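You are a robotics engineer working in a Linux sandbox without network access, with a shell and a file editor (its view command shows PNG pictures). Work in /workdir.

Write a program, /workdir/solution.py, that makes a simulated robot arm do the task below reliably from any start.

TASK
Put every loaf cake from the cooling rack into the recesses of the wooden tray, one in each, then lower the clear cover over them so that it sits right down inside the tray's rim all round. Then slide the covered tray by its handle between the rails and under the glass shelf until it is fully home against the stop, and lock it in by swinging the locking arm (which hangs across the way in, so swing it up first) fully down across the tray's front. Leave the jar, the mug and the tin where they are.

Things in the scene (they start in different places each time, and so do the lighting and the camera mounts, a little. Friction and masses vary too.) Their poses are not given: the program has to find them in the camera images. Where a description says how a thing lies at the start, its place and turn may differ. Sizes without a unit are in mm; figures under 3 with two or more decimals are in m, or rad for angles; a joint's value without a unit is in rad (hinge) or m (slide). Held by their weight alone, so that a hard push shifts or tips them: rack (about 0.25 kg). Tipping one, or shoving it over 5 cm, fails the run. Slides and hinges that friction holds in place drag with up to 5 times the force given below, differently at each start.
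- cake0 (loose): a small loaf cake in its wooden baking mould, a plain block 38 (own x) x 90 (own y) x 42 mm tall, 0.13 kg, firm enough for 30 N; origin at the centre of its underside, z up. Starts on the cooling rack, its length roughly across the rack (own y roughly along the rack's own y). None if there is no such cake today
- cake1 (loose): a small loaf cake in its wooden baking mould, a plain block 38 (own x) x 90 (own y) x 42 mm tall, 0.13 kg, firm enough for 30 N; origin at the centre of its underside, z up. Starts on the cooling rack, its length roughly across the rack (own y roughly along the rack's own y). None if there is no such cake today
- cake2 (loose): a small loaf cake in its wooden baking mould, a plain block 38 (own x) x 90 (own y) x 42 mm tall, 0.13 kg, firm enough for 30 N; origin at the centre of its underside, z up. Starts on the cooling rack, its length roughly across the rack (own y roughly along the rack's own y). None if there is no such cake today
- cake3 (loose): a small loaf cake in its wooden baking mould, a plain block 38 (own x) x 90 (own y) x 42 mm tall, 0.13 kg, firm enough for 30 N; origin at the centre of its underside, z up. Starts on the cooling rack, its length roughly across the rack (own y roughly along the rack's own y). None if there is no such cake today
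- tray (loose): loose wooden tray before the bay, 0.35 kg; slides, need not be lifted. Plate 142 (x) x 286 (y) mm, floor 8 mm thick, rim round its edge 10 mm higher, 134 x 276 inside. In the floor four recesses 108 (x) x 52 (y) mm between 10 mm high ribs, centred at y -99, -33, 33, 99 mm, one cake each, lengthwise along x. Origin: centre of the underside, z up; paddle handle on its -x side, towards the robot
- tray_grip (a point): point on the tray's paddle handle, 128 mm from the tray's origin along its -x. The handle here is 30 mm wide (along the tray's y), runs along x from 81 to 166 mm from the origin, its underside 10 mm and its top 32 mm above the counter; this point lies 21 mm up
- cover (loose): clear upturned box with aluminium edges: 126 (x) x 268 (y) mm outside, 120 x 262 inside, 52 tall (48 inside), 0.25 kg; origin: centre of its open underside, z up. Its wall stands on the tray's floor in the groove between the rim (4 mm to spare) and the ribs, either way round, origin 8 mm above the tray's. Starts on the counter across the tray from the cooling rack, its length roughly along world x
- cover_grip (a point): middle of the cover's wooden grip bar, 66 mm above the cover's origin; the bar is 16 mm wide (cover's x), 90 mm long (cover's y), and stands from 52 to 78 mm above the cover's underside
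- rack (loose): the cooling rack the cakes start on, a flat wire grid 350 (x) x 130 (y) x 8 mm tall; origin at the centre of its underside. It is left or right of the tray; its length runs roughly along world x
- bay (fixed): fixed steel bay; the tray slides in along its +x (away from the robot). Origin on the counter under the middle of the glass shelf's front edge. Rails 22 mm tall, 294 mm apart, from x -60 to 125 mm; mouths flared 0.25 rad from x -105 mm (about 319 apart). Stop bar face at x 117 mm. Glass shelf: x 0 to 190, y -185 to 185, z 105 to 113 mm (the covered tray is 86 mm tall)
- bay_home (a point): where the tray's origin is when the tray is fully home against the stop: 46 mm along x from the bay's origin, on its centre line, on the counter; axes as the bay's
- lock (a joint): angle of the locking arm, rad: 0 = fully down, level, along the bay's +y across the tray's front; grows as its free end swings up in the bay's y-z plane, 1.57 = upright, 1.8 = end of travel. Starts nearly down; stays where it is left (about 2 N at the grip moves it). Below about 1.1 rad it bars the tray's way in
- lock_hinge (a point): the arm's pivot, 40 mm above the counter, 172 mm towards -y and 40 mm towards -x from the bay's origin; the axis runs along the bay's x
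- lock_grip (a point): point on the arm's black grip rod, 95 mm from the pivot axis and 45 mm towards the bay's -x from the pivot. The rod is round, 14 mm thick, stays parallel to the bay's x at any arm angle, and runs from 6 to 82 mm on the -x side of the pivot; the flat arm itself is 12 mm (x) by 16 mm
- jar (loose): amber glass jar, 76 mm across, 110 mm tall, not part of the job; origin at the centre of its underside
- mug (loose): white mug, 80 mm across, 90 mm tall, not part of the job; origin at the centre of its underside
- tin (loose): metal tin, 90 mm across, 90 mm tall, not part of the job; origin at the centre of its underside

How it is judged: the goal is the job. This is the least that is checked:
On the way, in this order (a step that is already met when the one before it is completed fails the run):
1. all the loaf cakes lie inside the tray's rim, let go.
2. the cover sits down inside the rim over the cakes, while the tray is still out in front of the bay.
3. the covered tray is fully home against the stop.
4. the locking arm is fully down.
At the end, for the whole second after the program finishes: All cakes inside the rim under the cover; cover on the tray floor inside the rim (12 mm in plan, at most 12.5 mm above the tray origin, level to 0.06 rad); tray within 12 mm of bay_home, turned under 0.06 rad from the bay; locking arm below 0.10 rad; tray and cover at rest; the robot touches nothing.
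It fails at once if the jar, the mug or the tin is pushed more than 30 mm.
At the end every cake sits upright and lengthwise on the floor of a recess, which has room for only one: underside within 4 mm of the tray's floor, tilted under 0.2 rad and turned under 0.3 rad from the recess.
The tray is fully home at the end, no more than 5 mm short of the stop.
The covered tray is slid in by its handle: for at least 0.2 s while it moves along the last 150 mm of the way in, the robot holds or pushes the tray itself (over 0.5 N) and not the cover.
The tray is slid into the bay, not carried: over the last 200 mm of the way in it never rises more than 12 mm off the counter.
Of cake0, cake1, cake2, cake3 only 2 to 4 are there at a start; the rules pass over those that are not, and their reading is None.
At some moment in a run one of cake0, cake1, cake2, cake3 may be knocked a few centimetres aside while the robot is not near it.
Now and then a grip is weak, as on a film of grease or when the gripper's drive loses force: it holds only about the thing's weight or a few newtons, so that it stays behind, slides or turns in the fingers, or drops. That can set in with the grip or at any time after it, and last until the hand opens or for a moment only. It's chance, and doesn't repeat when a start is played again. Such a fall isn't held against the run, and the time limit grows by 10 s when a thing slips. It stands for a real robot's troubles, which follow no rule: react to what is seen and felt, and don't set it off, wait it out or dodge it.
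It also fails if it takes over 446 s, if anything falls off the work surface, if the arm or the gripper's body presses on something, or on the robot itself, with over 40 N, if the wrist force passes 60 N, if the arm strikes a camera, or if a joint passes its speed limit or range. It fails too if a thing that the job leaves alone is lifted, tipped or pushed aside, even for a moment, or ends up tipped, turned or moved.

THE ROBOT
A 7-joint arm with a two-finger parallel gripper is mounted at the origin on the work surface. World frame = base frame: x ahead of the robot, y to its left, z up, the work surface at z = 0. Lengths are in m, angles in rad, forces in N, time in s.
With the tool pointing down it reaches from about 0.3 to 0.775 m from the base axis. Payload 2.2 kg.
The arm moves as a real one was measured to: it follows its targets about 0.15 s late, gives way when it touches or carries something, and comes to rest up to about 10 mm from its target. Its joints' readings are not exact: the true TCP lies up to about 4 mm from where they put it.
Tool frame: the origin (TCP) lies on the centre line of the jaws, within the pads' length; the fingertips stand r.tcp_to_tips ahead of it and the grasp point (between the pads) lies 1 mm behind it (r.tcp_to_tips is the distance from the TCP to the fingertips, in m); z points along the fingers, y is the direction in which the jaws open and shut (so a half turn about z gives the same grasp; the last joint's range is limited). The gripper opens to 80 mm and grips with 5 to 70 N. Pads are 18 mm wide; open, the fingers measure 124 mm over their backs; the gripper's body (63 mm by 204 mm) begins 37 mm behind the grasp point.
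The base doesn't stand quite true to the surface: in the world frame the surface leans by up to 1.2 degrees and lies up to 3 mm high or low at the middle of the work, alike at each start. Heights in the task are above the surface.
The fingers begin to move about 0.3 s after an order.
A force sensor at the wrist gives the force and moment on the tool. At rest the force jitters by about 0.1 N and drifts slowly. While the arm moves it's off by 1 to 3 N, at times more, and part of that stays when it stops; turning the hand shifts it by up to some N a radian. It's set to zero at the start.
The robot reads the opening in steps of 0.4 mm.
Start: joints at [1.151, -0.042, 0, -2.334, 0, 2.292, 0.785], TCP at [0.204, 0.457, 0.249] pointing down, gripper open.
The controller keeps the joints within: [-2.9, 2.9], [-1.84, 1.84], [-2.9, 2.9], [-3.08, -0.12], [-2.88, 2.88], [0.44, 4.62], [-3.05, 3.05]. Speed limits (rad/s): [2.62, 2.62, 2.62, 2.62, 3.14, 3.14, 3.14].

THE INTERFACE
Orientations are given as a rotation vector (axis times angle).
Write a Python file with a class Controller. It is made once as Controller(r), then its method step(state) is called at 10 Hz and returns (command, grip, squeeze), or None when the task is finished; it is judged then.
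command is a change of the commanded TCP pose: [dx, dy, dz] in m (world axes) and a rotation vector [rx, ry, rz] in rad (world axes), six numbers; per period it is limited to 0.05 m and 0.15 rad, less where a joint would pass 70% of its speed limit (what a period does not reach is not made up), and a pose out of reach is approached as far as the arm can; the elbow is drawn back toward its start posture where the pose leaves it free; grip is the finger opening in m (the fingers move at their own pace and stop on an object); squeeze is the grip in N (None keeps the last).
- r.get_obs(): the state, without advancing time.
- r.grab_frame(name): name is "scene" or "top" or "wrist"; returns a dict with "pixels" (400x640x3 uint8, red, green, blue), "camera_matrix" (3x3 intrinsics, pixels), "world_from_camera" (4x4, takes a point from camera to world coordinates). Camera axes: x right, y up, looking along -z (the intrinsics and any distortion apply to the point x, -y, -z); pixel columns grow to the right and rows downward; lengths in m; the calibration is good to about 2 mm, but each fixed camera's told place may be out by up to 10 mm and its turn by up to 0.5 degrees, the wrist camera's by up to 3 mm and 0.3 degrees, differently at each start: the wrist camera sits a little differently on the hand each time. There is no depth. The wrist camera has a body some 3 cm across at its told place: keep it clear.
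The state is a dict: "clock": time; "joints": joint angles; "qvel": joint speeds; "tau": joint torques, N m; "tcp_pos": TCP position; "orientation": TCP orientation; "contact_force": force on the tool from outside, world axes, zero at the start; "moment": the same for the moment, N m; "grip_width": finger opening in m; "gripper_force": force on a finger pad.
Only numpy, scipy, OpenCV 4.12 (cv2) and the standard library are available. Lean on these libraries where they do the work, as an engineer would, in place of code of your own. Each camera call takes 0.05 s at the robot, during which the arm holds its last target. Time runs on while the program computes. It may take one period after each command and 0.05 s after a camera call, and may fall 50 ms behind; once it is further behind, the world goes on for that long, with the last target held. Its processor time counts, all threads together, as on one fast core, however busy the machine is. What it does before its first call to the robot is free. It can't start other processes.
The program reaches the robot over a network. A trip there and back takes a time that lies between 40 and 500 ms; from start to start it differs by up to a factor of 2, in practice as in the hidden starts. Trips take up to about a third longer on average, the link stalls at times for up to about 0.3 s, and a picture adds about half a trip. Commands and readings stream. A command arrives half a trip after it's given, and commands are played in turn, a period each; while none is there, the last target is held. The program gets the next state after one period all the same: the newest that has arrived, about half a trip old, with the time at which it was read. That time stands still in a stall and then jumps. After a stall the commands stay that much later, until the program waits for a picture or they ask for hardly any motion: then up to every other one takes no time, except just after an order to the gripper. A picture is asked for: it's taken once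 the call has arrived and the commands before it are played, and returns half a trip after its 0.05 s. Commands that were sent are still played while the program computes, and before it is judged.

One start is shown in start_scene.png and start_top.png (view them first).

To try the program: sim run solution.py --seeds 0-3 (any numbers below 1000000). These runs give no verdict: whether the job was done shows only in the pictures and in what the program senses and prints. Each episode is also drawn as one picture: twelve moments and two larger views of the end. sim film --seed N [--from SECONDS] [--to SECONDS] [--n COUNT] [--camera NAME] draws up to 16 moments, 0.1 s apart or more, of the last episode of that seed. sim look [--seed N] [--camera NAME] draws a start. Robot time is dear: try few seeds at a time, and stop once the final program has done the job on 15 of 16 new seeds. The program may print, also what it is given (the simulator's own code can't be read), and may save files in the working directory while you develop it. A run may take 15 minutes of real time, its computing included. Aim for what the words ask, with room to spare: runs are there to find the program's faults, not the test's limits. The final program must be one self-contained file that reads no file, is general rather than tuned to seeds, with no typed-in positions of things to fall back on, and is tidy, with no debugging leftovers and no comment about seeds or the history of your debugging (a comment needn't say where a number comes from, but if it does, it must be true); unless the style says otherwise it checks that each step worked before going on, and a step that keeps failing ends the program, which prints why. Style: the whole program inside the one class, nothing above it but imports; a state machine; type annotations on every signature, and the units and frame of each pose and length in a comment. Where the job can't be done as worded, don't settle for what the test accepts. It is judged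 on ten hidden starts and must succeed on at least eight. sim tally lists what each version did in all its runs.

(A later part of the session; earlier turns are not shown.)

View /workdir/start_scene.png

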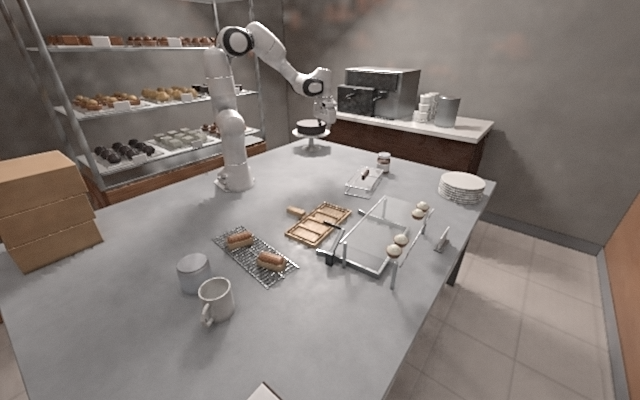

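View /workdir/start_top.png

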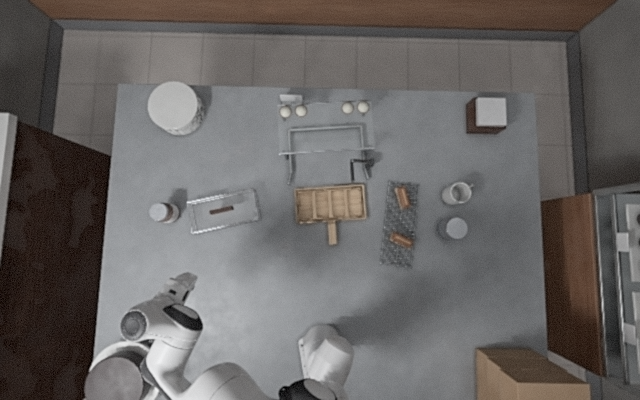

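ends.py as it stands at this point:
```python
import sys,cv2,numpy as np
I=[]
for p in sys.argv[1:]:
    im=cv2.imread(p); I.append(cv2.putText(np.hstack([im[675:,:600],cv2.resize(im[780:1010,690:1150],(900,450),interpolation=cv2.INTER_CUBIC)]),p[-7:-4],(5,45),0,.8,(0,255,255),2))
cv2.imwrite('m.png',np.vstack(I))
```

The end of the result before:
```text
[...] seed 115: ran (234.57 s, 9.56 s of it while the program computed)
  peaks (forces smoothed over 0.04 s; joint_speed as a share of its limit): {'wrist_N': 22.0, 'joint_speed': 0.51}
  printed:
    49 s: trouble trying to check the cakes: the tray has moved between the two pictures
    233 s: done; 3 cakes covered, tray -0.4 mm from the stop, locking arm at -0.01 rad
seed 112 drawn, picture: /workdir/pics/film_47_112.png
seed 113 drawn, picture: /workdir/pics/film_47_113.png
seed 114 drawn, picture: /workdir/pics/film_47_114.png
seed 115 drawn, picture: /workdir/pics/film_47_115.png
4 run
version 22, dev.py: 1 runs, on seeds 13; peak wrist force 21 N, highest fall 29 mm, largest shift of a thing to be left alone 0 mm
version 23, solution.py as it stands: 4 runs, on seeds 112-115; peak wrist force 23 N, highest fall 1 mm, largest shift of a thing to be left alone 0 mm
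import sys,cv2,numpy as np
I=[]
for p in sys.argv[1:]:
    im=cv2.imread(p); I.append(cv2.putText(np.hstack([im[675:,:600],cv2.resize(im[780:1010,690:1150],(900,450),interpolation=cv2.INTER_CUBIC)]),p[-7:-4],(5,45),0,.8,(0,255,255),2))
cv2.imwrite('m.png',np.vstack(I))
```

```bash
cd /workdir && python3 - <<'EOF'
open('ends.py','w').write('''import sys,cv2,numpy as np
I=[]
for p in sys.argv[1:]:
    im=cv2.imread(p); I.append(cv2.putText(np.hstack([im[675:],cv2.resize(im[:225,:300],(600,450),interpolation=cv2.INTER_CUBIC)]),p[-7:-4],(5,45),0,.8,(0,255,255),2))
cv2.imwrite('m.png',np.vstack(I))
''')
EOF
python3 ends.py pics/film_47_11{2,3,4,5}.png
```

View /workdir/m.png

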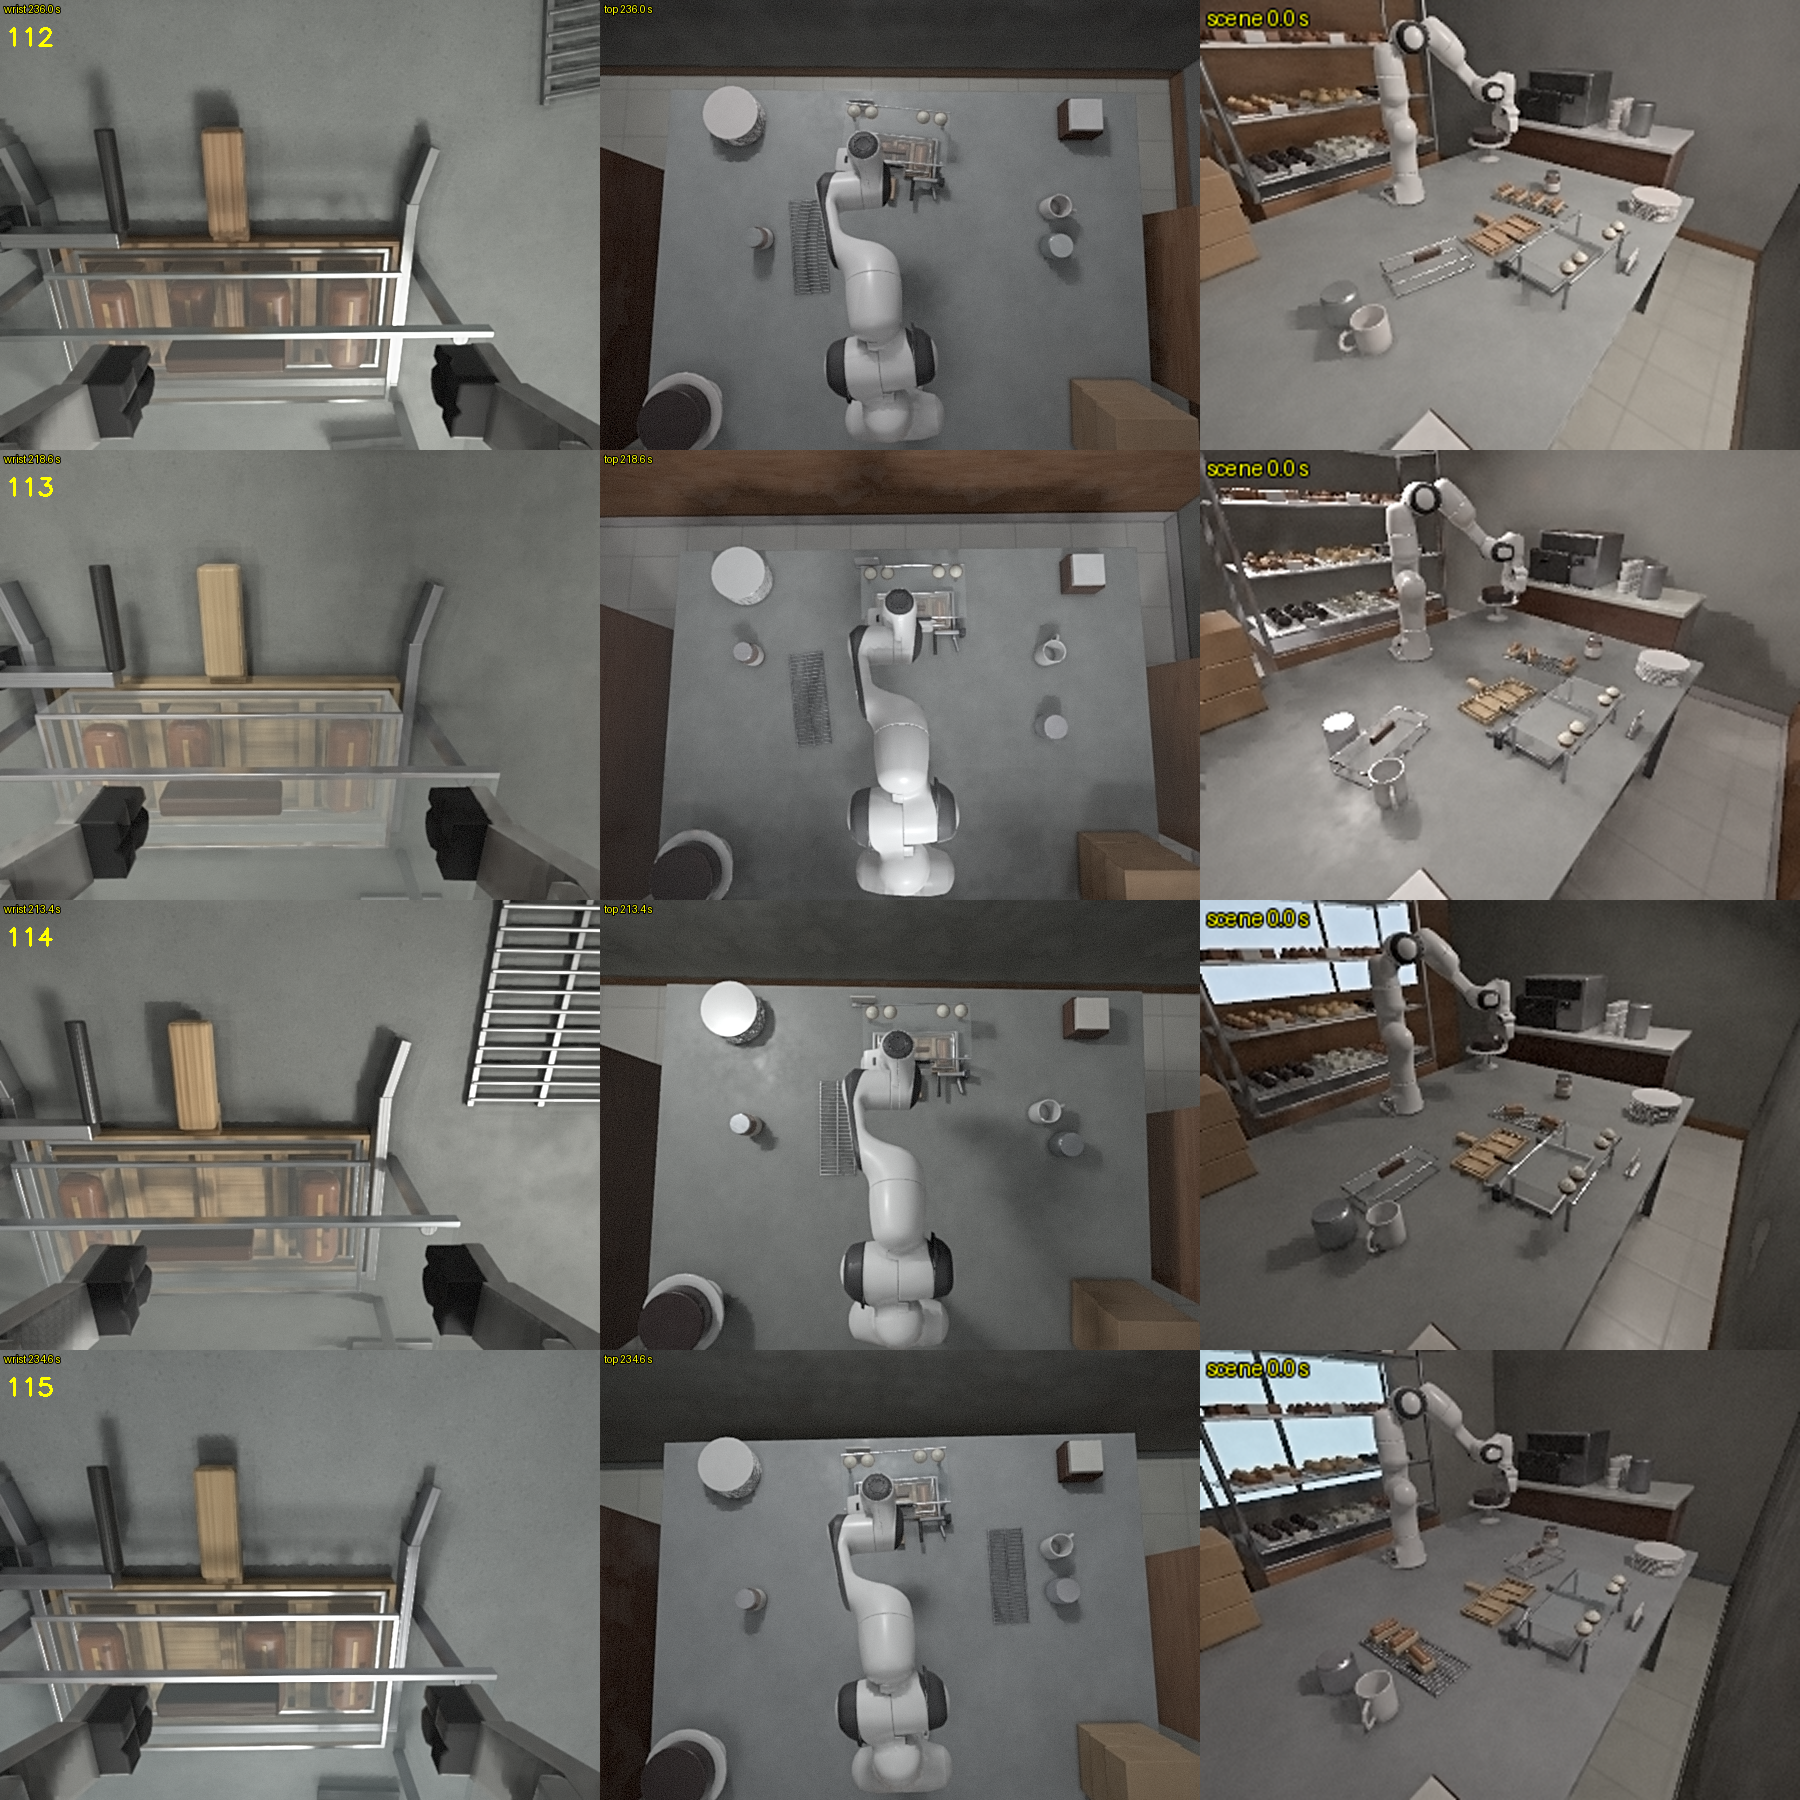

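```bash
cd /workdir && sim run solution.py --seeds 116-119 2>&1 | cut -c1-220 | tee o.txt; sim tally | tail -1; python3 ends.py $(grep -o "/workdir/pics/film.*png" o.txt)
```

View /workdir/m.png

```text
seed 116: ran (211.53 s, 6.83 s of it while the program computed)
  peaks (forces smoothed over 0.04 s; joint_speed as a share of its limit): {'wrist_N': 23.88, 'joint_speed': 0.56}
  printed:
    49 s: trouble trying to check the cakes: the tray has moved between the two pictures
    110 s: trouble trying to check the locking arm: the bay and its locking arm do not fit the picture
    210 s: done; 2 cakes covered, tray 0.8 mm from the stop, locking arm at -0.02 rad
seed 117: ran (199.05 s, 7.52 s of it while the program computed)
  peaks (forces smoothed over 0.04 s; joint_speed as a share of its limit): {'wrist_N': 22.67, 'joint_speed': 0.53}
  printed:
    53 s: trouble trying to check the cakes: the last one moved does not sit in a recess
    197 s: done; 2 cakes covered, tray -2.2 mm from the stop, locking arm at -0.02 rad
seed 118: ran (215.02 s, 8.37 s of it while the program computed)
  peaks (forces smoothed over 0.04 s; joint_speed as a share of its limit): {'wrist_N': 21.42, 'joint_speed': 0.54}
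  printed:
    213 s: done; 3 cakes covered, tray 0.4 mm from the stop, locking arm at -0.02 rad
seed 119: ran (177.39 s, 7.14 s of it while the program computed)
  peaks (forces smoothed over 0.04 s; joint_speed as a share of its limit): {'wrist_N': 20.2, 'joint_speed': 0.51}
  printed:
    42 s: trouble trying to check the cakes: the tray has moved between the two pictures
    176 s: done; 2 cakes covered, tray -0.4 mm from the stop, locking arm at -0.03 rad
seed 116 drawn, picture: /workdir/pics/film_51_116.png
seed 117 drawn, picture: /workdir/pics/film_51_117.png
seed 118 drawn, picture: /workdir/pics/film_51_118.png
seed 119 drawn, picture: /workdir/pics/film_51_119.png
4 run
version 23, solution.py as it stands: 8 runs, on seeds 112-119; peak wrist force 24 N, highest fall 1 mm, largest shift of a thing to be left alone 0 mm
```

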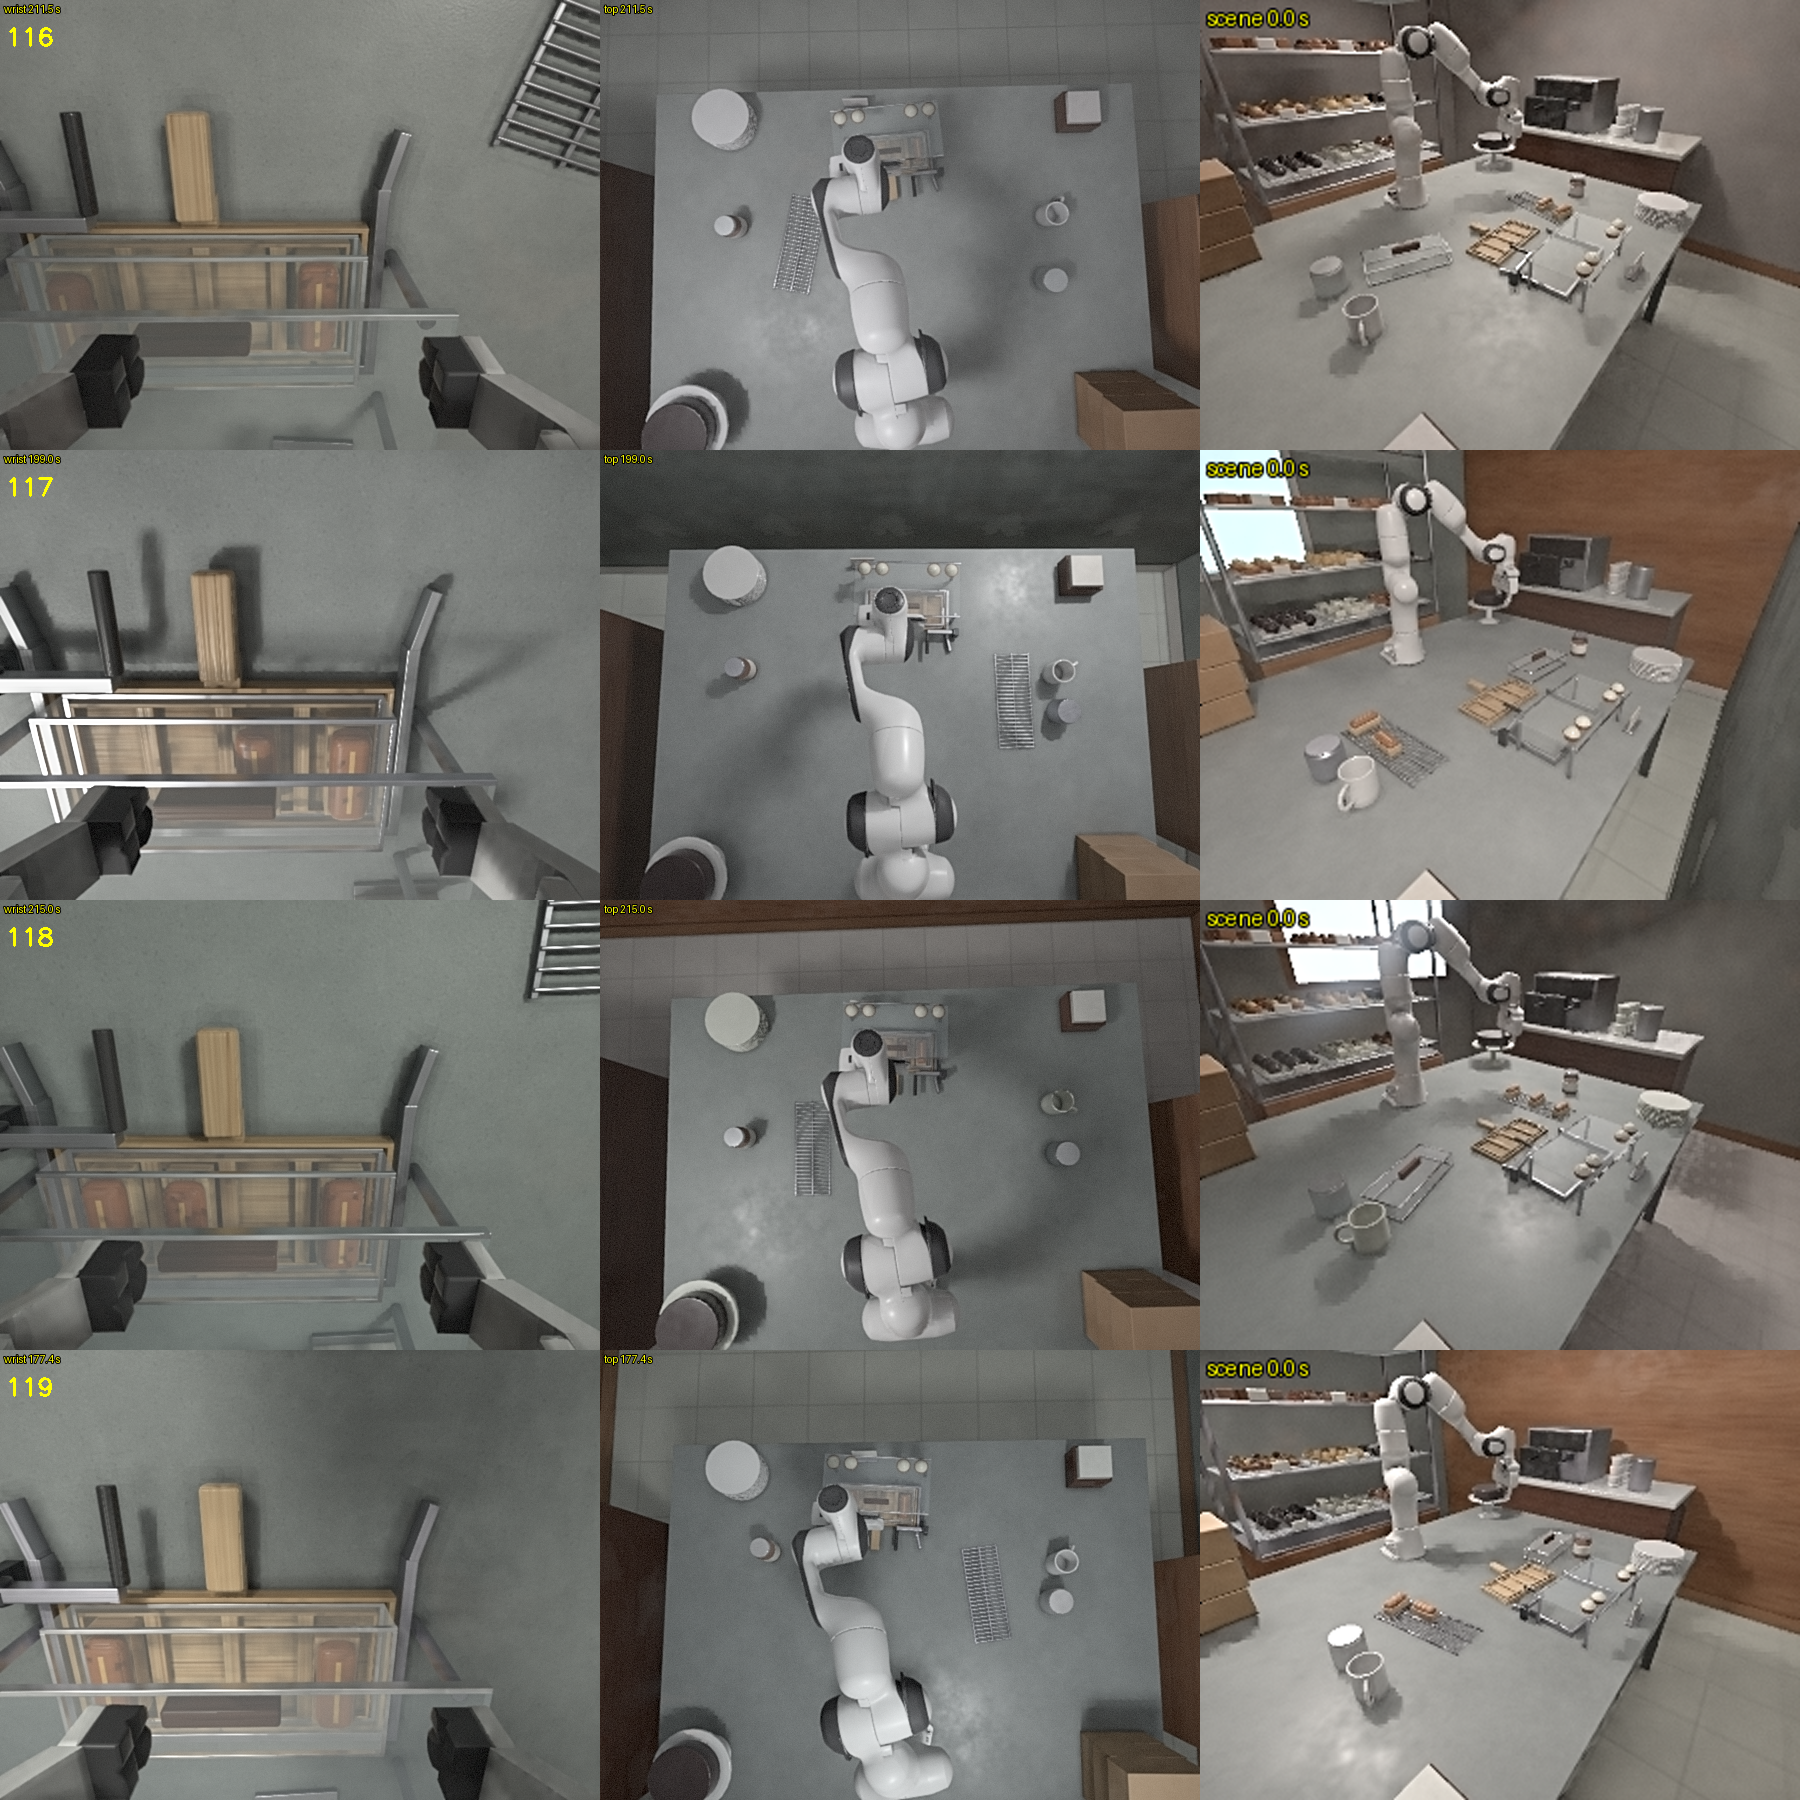

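```bash
cd /workdir && a=$(sim film --seed 115 --from 44 --to 50 --n 8 --camera wrist | grep -o "/work.*png"); b=$(sim film --seed 116 --from 44 --to 50 --n 8 --camera wrist| grep -o "/work.*png"); c=$(sim film --seed 117 --from 44 --to 54 --n 8 --camera wrist| grep -o "/work.*png"); d=$(sim film --seed 119 --from 37 --to 43 --n 8 --camera wrist| grep -o "/work.*png"); python3 -c "
import cv2,numpy as np,sys
cv2.imwrite('m.png',np.vstack([cv2.imread(p) for p in sys.argv[1:]]))" $a $b $c $d
```

View /workdir/m.png

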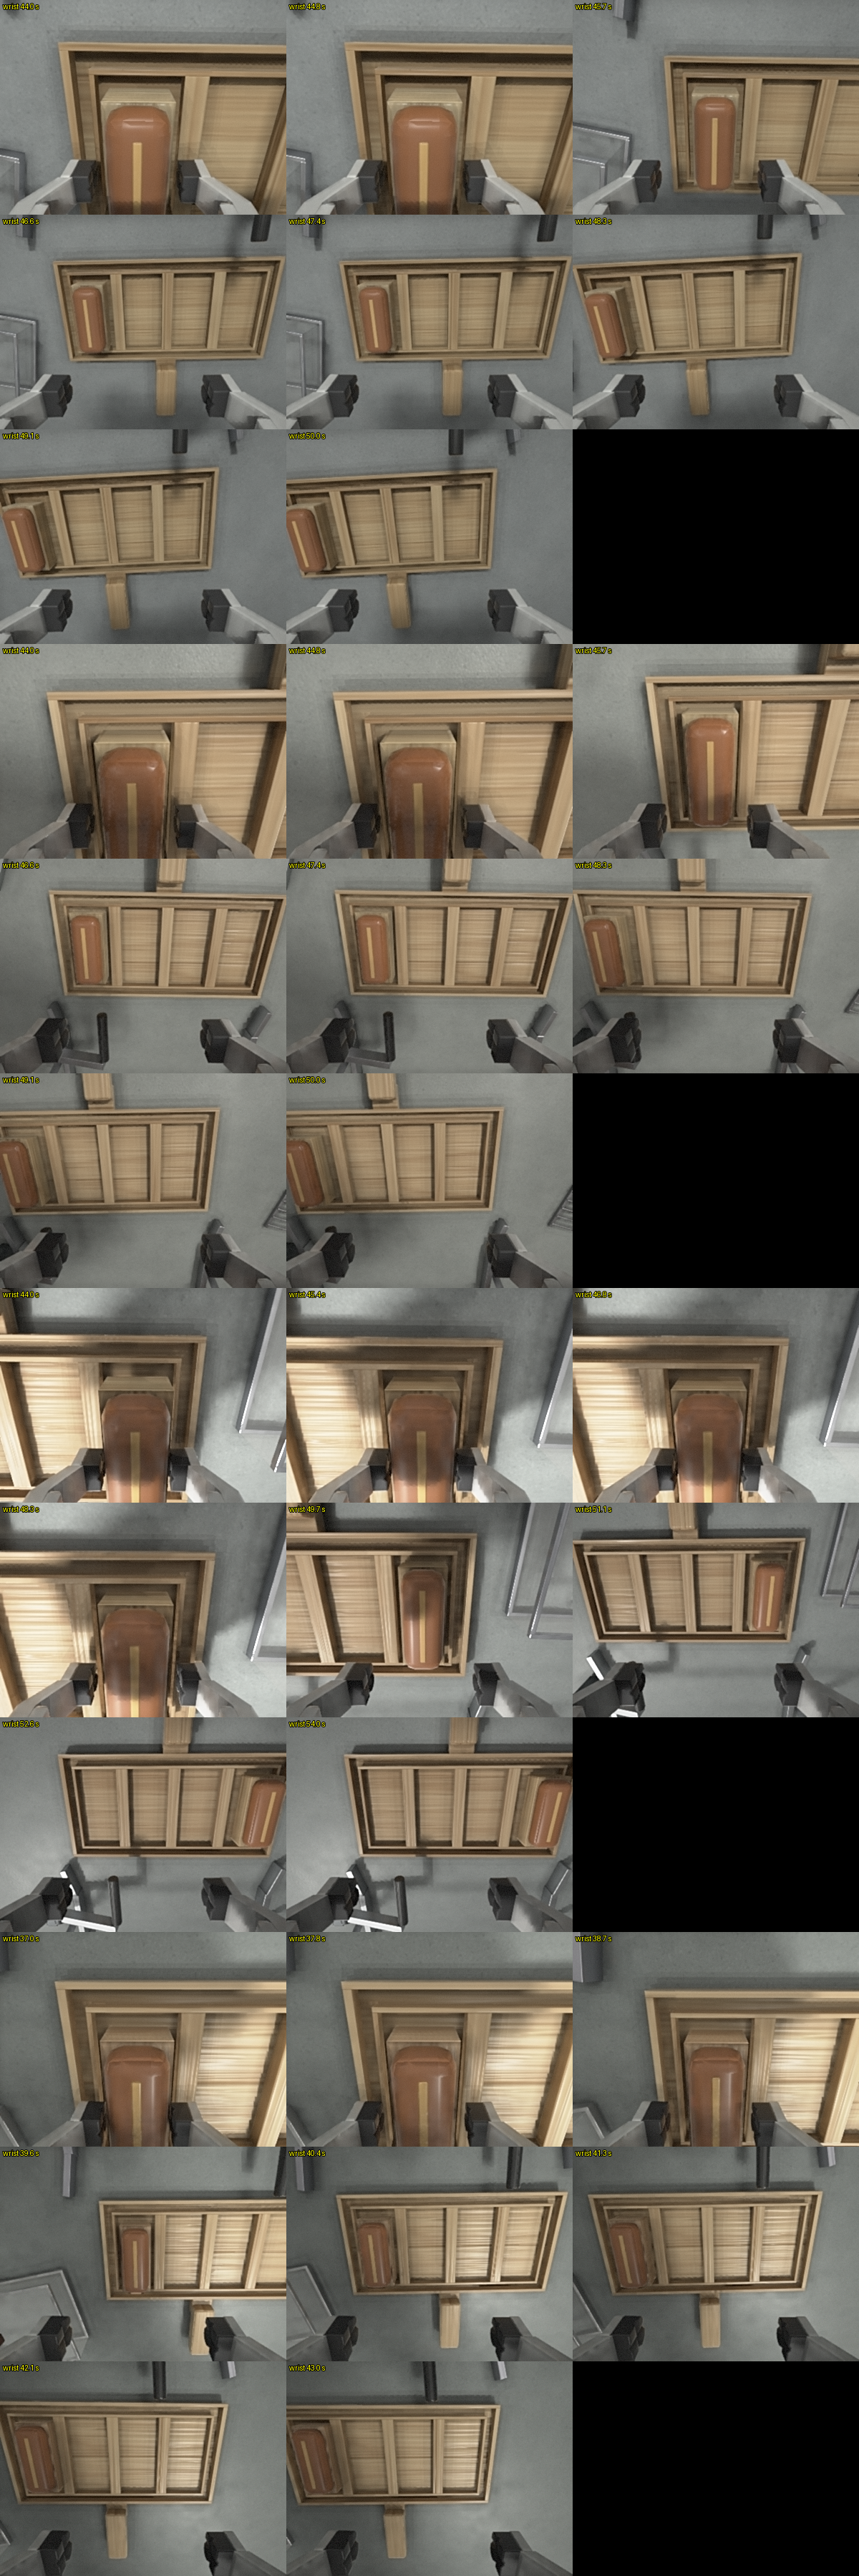

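```bash
cd /workdir && sim run solution.py --seeds 120-123 2>&1 | cut -c1-220 | tee o.txt; sim tally | tail -1; python3 ends.py $(grep -o "/workdir/pics/film.*png" o.txt)
```

View /workdir/m.png

```text
seed 120: ran (196.68 s, 7.08 s of it while the program computed)
  peaks (forces smoothed over 0.04 s; joint_speed as a share of its limit): {'wrist_N': 18.2, 'joint_speed': 0.54}
  printed:
    144 s: trouble trying to slide the tray home: the fingers shut to 30 mm with 23 N
    149 s: trouble trying to check that the tray is home: it is not against the stop
    195 s: done; 2 cakes covered, tray 0.0 mm from the stop, locking arm at -0.02 rad
seed 121: ran (204.56 s, 8.78 s of it while the program computed)
  peaks (forces smoothed over 0.04 s; joint_speed as a share of its limit): {'wrist_N': 16.51, 'joint_speed': 0.55}
  printed:
    203 s: done; 3 cakes covered, tray 0.1 mm from the stop, locking arm at -0.01 rad
seed 122: ran (207.37 s, 10.98 s of it while the program computed)
  peaks (forces smoothed over 0.04 s; joint_speed as a share of its limit): {'wrist_N': 17.89, 'joint_speed': 0.5}
  printed:
    129 s: trouble trying to pick up the cover: the fingers shut to 16 mm with 8 N
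    206 s: done; 3 cakes covered, tray -0.0 mm from the stop, locking arm at -0.01 rad
seed 123: ran (183.26 s, 7.09 s of it while the program computed)
  peaks (forces smoothed over 0.04 s; joint_speed as a share of its limit): {'wrist_N': 19.34, 'joint_speed': 0.51}
  printed:
    182 s: done; 2 cakes covered, tray -0.7 mm from the stop, locking arm at -0.01 rad
seed 120 drawn, picture: /workdir/pics/film_55_120.png
seed 121 drawn, picture: /workdir/pics/film_55_121.png
seed 122 drawn, picture: /workdir/pics/film_55_122.png
seed 123 drawn, picture: /workdir/pics/film_55_123.png
4 run
version 23, solution.py as it stands: 12 runs, on seeds 112-123; peak wrist force 24 N, highest fall 1 mm, largest shift of a thing to be left alone 7 mm
```

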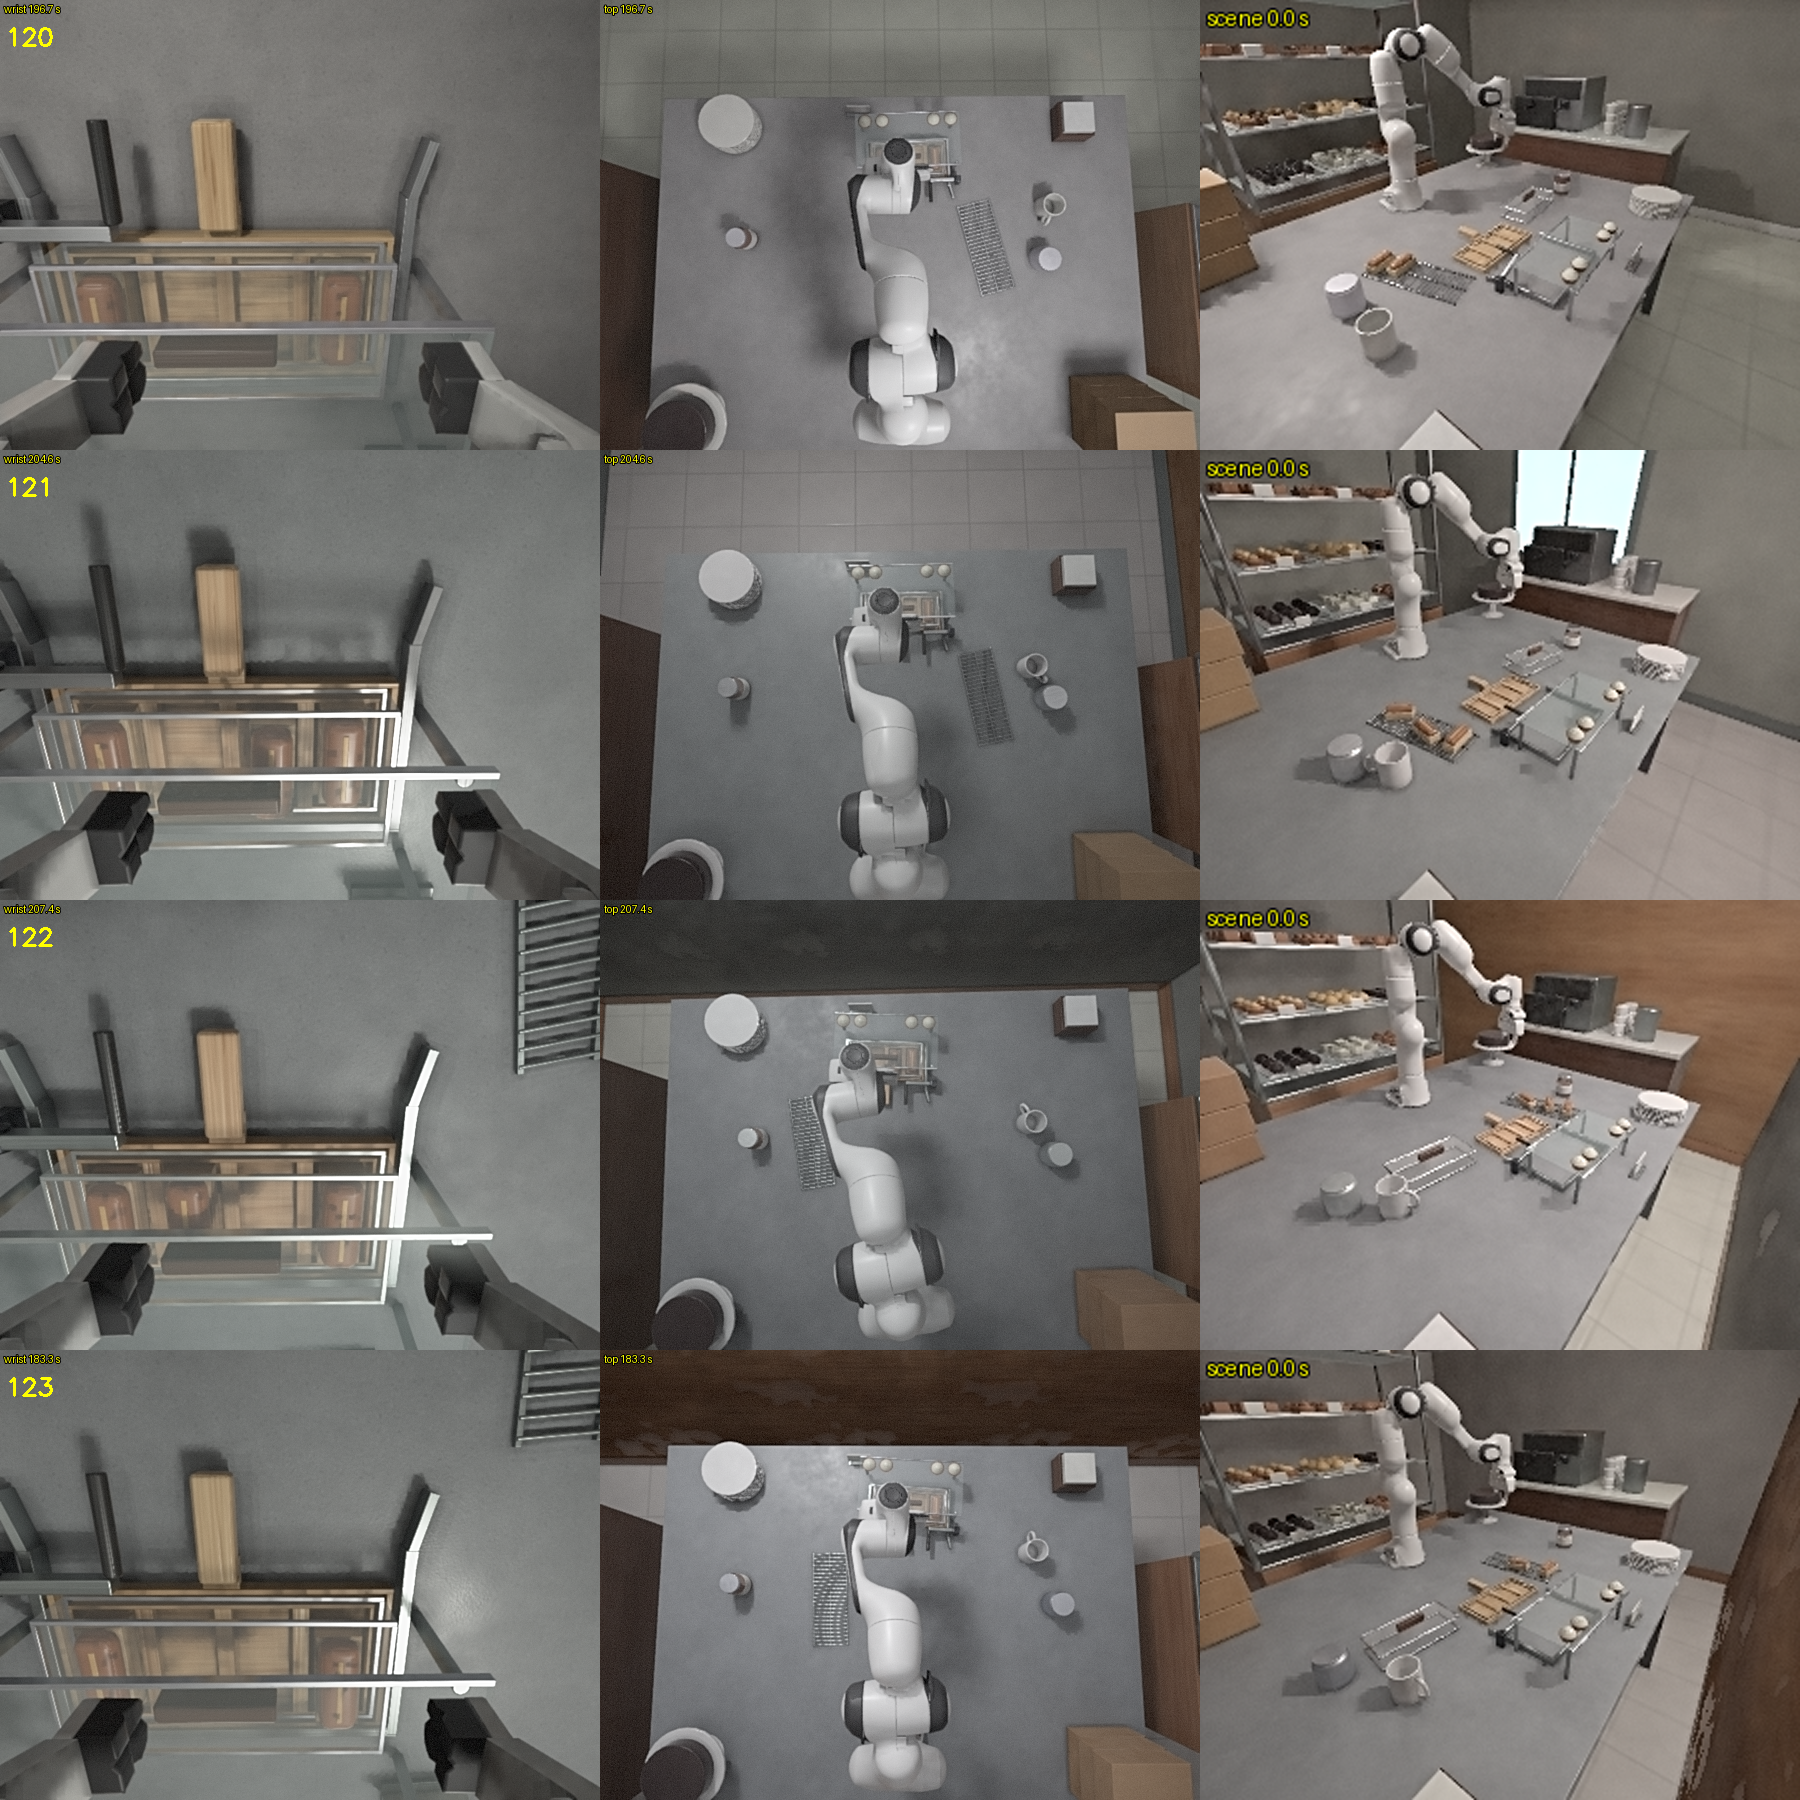

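```bash
cd /workdir && for s in 120 121 122 123; do sim film --seed $s --from 0 --n 2 --camera top; done | grep -o "/work.*png" > p.txt; cat p.txt; python3 - <<'EOF'
import cv2,numpy as np
I=[]
for p in open('/workdir/p.txt').read().split():
    im=cv2.imread(p); print(im.shape); h,w=im.shape[:2]; a,b=im[:,:w//2],im[:,w//2:]
    a,b=[cv2.cvtColor(x,cv2.COLOR_BGR2GRAY) for x in (a,b)]
    I.append(cv2.resize(np.dstack([a,a,b])[int(h*.25):int(h*.8),int(w*.08):int(w*.44)],None,fx=2.2,fy=2.2,interpolation=cv2.INTER_CUBIC))
cv2.imwrite('/workdir/m.png',np.vstack([np.hstack(I[:2]),np.hstack(I[2:])]))
EOF
```

View /workdir/m.png

```text
/workdir/pics/part_16_120.png
/workdir/pics/part_17_121.png
/workdir/pics/part_18_122.png
/workdir/pics/part_19_123.png
(450, 1200, 3)
(450, 1200, 3)
(450, 1200, 3)
(450, 1200, 3)
```

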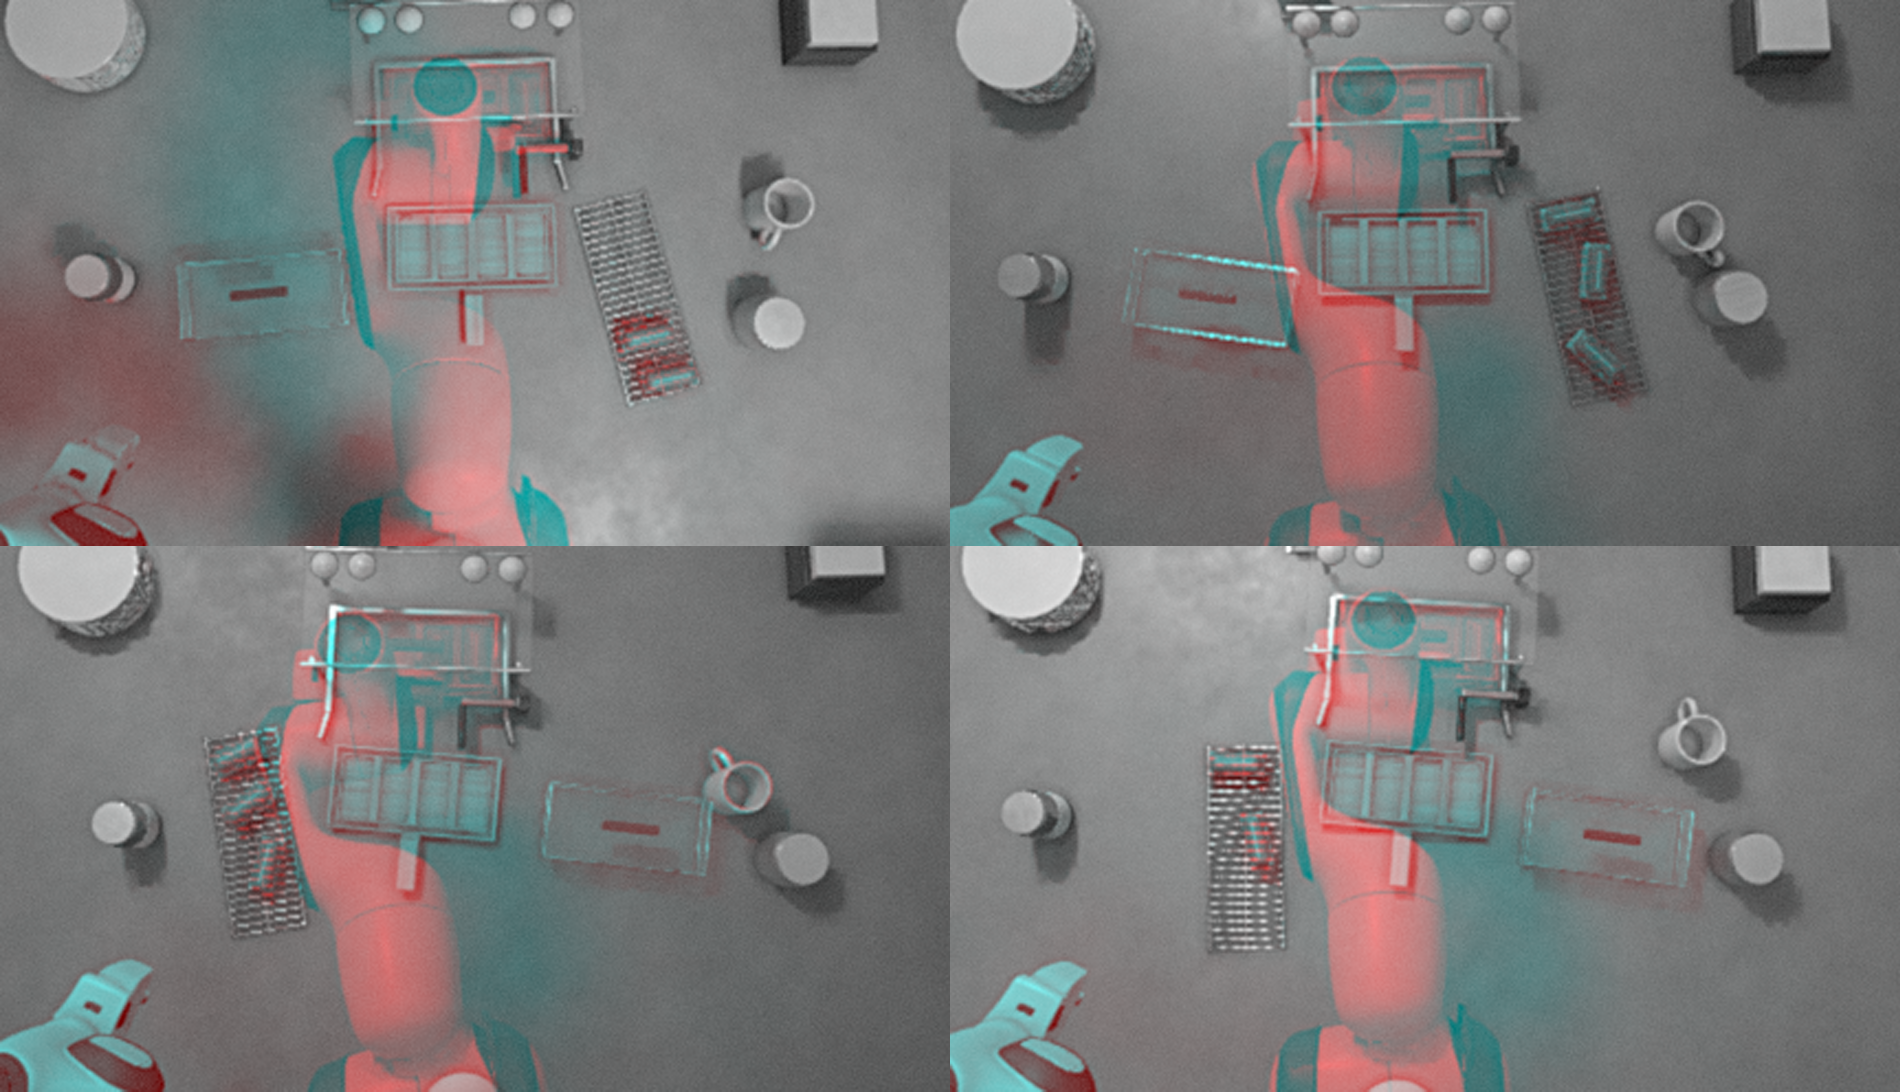

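```bash
cd /workdir && sim film --seed 122 --from 122 --to 148 --n 16 --camera scene; sim film --seed 122 --from 138 --to 146 --n 16 --camera wrist; sim look --seed 122 --camera top
```

```text
picture: /workdir/pics/part_20_122.png
picture: /workdir/pics/part_21_122.png
picture: /workdir/pics/look_48.png
```

View /workdir/pics/part_20_122.png

View /workdir/pics/part_21_122.png

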